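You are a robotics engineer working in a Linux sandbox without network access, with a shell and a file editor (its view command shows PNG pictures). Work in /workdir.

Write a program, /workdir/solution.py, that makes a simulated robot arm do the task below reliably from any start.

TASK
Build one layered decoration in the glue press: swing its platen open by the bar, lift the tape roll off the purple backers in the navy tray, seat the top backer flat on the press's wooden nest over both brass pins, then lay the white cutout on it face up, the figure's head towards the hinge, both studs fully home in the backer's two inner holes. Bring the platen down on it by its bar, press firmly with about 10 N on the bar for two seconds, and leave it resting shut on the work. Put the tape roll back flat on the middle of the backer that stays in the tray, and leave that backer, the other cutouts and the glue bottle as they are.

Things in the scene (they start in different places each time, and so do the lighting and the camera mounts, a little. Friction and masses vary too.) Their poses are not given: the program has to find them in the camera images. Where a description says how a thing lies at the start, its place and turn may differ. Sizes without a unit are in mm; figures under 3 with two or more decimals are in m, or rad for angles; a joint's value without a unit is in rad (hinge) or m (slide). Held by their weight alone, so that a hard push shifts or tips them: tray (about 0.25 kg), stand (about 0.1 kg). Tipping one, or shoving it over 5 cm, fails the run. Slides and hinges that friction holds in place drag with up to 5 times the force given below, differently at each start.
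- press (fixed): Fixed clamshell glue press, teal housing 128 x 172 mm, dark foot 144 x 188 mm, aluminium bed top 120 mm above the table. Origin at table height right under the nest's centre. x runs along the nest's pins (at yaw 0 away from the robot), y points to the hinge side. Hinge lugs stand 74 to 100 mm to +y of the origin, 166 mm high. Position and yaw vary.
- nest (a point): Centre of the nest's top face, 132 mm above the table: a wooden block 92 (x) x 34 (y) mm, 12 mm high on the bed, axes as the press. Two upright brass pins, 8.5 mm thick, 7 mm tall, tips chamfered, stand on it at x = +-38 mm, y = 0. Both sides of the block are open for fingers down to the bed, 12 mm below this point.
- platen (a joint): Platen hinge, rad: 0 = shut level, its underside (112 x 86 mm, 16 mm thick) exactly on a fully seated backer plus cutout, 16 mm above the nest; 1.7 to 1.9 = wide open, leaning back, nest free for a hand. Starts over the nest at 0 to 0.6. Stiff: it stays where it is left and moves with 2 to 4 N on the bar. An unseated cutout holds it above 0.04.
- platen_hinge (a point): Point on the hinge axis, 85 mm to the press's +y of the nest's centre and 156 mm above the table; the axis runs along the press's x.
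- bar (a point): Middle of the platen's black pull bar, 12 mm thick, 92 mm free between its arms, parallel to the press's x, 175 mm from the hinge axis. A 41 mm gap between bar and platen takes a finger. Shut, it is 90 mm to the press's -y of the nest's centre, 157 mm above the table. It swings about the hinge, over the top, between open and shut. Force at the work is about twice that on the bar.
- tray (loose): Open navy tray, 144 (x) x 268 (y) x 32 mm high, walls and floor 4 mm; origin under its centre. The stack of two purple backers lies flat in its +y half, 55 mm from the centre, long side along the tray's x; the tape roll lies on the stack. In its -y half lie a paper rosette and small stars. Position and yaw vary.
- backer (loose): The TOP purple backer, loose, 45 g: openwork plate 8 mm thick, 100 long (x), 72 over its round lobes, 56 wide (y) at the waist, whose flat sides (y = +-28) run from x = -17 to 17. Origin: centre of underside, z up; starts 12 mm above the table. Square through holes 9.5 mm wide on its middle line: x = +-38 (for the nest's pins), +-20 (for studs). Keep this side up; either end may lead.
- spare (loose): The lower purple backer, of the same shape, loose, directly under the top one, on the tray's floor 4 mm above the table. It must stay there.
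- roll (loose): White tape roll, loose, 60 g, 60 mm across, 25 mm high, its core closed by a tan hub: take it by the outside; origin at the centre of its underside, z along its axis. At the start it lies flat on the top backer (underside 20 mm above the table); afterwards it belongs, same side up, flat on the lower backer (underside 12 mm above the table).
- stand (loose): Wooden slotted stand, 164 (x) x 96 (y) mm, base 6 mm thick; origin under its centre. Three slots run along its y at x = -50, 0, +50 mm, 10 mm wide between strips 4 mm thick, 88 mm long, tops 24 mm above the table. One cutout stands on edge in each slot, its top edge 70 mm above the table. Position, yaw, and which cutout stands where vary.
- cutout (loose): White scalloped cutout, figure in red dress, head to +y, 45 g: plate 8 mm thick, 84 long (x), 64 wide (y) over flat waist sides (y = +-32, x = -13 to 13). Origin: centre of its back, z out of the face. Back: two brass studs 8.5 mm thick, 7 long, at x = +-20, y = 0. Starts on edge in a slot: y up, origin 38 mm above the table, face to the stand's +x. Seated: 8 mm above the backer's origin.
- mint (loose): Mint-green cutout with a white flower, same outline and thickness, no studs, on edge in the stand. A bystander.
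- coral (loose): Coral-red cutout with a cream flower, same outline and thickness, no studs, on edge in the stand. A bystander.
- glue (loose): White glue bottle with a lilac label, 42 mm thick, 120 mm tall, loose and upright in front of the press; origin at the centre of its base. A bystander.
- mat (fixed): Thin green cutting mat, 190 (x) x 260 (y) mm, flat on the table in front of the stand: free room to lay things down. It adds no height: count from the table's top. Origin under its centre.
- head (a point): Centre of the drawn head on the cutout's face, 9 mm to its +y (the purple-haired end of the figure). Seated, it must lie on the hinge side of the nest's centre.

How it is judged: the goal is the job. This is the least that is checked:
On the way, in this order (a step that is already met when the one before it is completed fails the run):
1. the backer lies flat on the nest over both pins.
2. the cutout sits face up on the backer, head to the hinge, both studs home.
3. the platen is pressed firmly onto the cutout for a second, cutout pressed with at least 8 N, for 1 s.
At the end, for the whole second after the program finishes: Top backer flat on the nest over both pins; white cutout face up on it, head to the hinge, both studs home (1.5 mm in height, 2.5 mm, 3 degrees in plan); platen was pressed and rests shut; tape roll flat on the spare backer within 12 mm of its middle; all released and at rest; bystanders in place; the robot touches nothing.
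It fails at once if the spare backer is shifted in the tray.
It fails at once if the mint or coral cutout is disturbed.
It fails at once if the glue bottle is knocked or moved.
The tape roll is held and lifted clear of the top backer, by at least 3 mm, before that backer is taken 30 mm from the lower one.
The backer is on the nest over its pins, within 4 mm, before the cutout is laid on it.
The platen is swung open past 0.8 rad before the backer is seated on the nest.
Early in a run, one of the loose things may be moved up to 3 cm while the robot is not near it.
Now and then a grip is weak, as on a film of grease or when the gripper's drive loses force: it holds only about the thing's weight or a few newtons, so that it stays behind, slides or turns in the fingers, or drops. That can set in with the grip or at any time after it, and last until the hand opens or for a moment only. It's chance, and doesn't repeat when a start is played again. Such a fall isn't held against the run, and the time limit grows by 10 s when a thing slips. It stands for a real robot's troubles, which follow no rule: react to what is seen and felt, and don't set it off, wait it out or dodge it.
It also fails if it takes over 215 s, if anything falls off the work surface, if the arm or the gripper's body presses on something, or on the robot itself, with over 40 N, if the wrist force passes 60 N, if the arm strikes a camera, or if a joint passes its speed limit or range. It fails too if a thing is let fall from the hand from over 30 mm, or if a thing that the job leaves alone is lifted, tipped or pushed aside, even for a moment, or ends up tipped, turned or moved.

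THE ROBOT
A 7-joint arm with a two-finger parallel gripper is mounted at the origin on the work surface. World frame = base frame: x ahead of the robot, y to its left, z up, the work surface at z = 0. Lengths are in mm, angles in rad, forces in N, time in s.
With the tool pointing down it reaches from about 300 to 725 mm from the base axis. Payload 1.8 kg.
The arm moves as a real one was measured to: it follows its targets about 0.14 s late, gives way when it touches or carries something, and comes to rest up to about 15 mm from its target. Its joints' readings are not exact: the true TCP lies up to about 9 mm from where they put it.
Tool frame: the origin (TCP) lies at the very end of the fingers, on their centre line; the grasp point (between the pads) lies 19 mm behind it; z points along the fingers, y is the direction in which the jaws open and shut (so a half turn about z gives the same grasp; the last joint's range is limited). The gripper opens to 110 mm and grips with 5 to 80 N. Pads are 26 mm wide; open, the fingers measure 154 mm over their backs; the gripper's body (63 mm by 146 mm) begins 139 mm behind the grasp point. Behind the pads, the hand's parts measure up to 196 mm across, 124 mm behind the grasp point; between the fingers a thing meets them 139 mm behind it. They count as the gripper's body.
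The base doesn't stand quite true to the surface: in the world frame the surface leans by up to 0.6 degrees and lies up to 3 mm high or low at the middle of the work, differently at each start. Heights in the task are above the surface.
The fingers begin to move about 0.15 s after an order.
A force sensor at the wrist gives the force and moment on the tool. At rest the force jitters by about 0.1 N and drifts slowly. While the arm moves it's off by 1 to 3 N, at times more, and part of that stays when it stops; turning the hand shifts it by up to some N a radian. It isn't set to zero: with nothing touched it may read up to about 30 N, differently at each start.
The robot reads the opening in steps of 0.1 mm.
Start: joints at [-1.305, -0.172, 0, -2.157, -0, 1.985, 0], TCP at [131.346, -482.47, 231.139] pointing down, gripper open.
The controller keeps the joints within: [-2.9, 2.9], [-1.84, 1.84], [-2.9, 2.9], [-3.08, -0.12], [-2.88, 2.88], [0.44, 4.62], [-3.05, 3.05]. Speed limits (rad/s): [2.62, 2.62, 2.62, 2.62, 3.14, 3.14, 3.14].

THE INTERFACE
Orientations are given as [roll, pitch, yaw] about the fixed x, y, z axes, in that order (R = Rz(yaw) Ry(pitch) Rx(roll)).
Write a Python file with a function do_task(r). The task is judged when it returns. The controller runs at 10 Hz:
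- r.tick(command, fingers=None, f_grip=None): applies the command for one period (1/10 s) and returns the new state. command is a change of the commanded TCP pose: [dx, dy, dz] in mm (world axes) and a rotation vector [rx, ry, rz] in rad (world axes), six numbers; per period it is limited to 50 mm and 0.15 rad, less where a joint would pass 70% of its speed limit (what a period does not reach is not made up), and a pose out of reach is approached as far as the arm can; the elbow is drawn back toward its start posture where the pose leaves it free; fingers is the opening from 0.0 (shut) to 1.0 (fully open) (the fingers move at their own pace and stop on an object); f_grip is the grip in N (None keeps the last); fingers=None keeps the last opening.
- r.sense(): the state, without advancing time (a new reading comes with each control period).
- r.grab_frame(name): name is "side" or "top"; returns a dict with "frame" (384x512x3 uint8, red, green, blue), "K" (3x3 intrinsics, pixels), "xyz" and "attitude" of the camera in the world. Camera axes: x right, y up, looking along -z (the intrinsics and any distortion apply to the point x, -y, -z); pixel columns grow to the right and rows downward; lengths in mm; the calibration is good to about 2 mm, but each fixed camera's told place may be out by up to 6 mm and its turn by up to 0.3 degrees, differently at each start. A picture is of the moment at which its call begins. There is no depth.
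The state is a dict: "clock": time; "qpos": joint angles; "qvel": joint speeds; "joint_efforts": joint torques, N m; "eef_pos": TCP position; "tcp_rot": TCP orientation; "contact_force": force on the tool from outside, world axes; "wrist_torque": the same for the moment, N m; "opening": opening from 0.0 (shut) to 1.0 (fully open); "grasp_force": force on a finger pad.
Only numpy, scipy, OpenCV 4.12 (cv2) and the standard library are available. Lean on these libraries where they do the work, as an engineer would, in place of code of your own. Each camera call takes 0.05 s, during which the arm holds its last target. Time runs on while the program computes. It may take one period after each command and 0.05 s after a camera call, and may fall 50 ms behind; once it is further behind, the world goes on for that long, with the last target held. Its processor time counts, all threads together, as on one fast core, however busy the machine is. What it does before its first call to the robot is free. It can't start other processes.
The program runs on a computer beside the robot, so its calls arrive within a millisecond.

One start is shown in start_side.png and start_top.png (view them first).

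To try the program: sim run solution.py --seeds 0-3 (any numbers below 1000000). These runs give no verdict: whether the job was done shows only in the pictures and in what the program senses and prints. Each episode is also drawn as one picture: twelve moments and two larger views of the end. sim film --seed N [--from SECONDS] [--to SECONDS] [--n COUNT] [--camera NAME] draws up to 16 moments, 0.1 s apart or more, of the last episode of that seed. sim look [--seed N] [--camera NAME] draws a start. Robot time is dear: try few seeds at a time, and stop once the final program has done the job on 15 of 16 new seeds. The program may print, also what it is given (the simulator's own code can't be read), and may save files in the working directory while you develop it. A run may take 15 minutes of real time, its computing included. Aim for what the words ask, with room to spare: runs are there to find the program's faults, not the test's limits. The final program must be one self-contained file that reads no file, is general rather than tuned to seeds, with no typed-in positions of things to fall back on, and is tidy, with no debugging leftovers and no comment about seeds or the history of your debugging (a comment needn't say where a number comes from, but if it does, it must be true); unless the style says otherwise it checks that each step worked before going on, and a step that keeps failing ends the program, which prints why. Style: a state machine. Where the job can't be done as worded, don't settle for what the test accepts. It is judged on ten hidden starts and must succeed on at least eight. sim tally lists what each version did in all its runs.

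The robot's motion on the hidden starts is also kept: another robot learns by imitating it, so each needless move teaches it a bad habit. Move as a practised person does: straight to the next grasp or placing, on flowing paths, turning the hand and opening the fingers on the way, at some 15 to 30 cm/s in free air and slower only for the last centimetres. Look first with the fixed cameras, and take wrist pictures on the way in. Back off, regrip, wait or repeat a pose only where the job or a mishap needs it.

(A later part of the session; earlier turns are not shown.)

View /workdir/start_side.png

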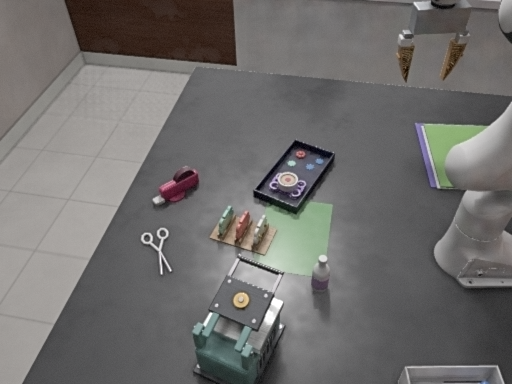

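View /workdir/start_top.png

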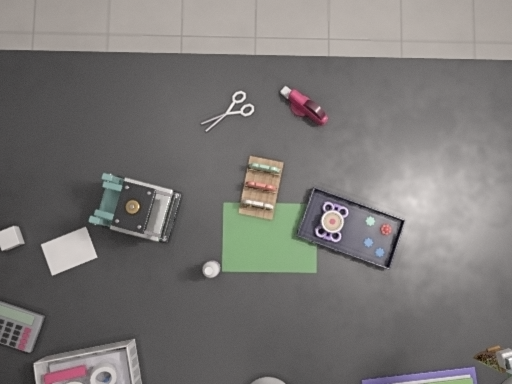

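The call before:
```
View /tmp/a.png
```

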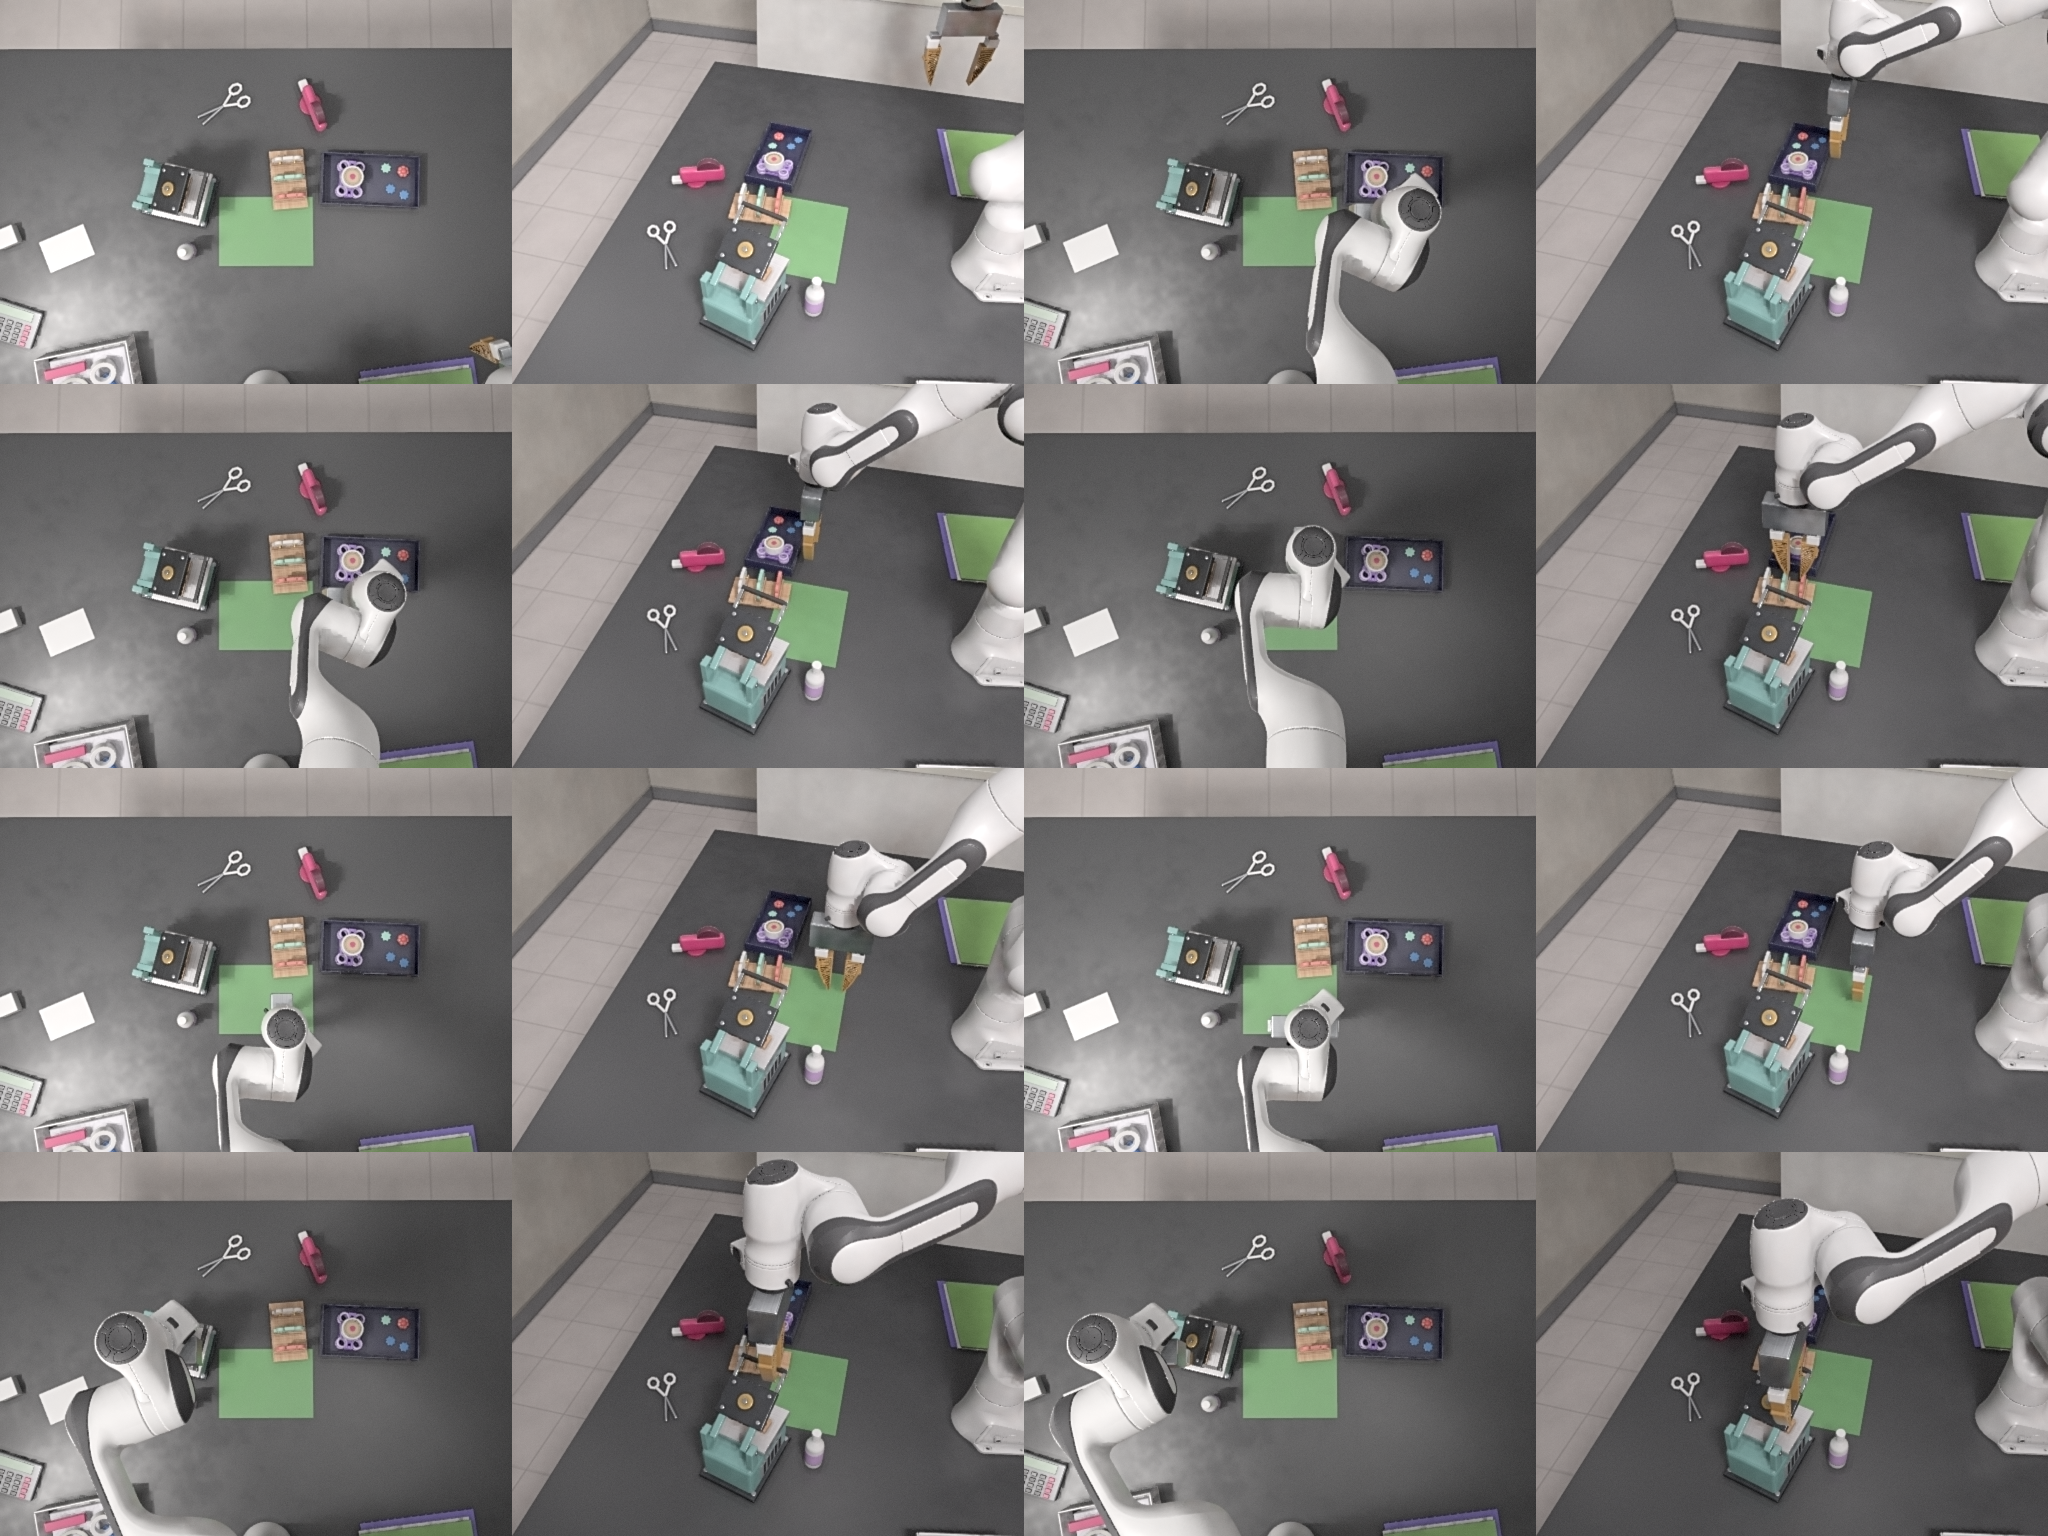

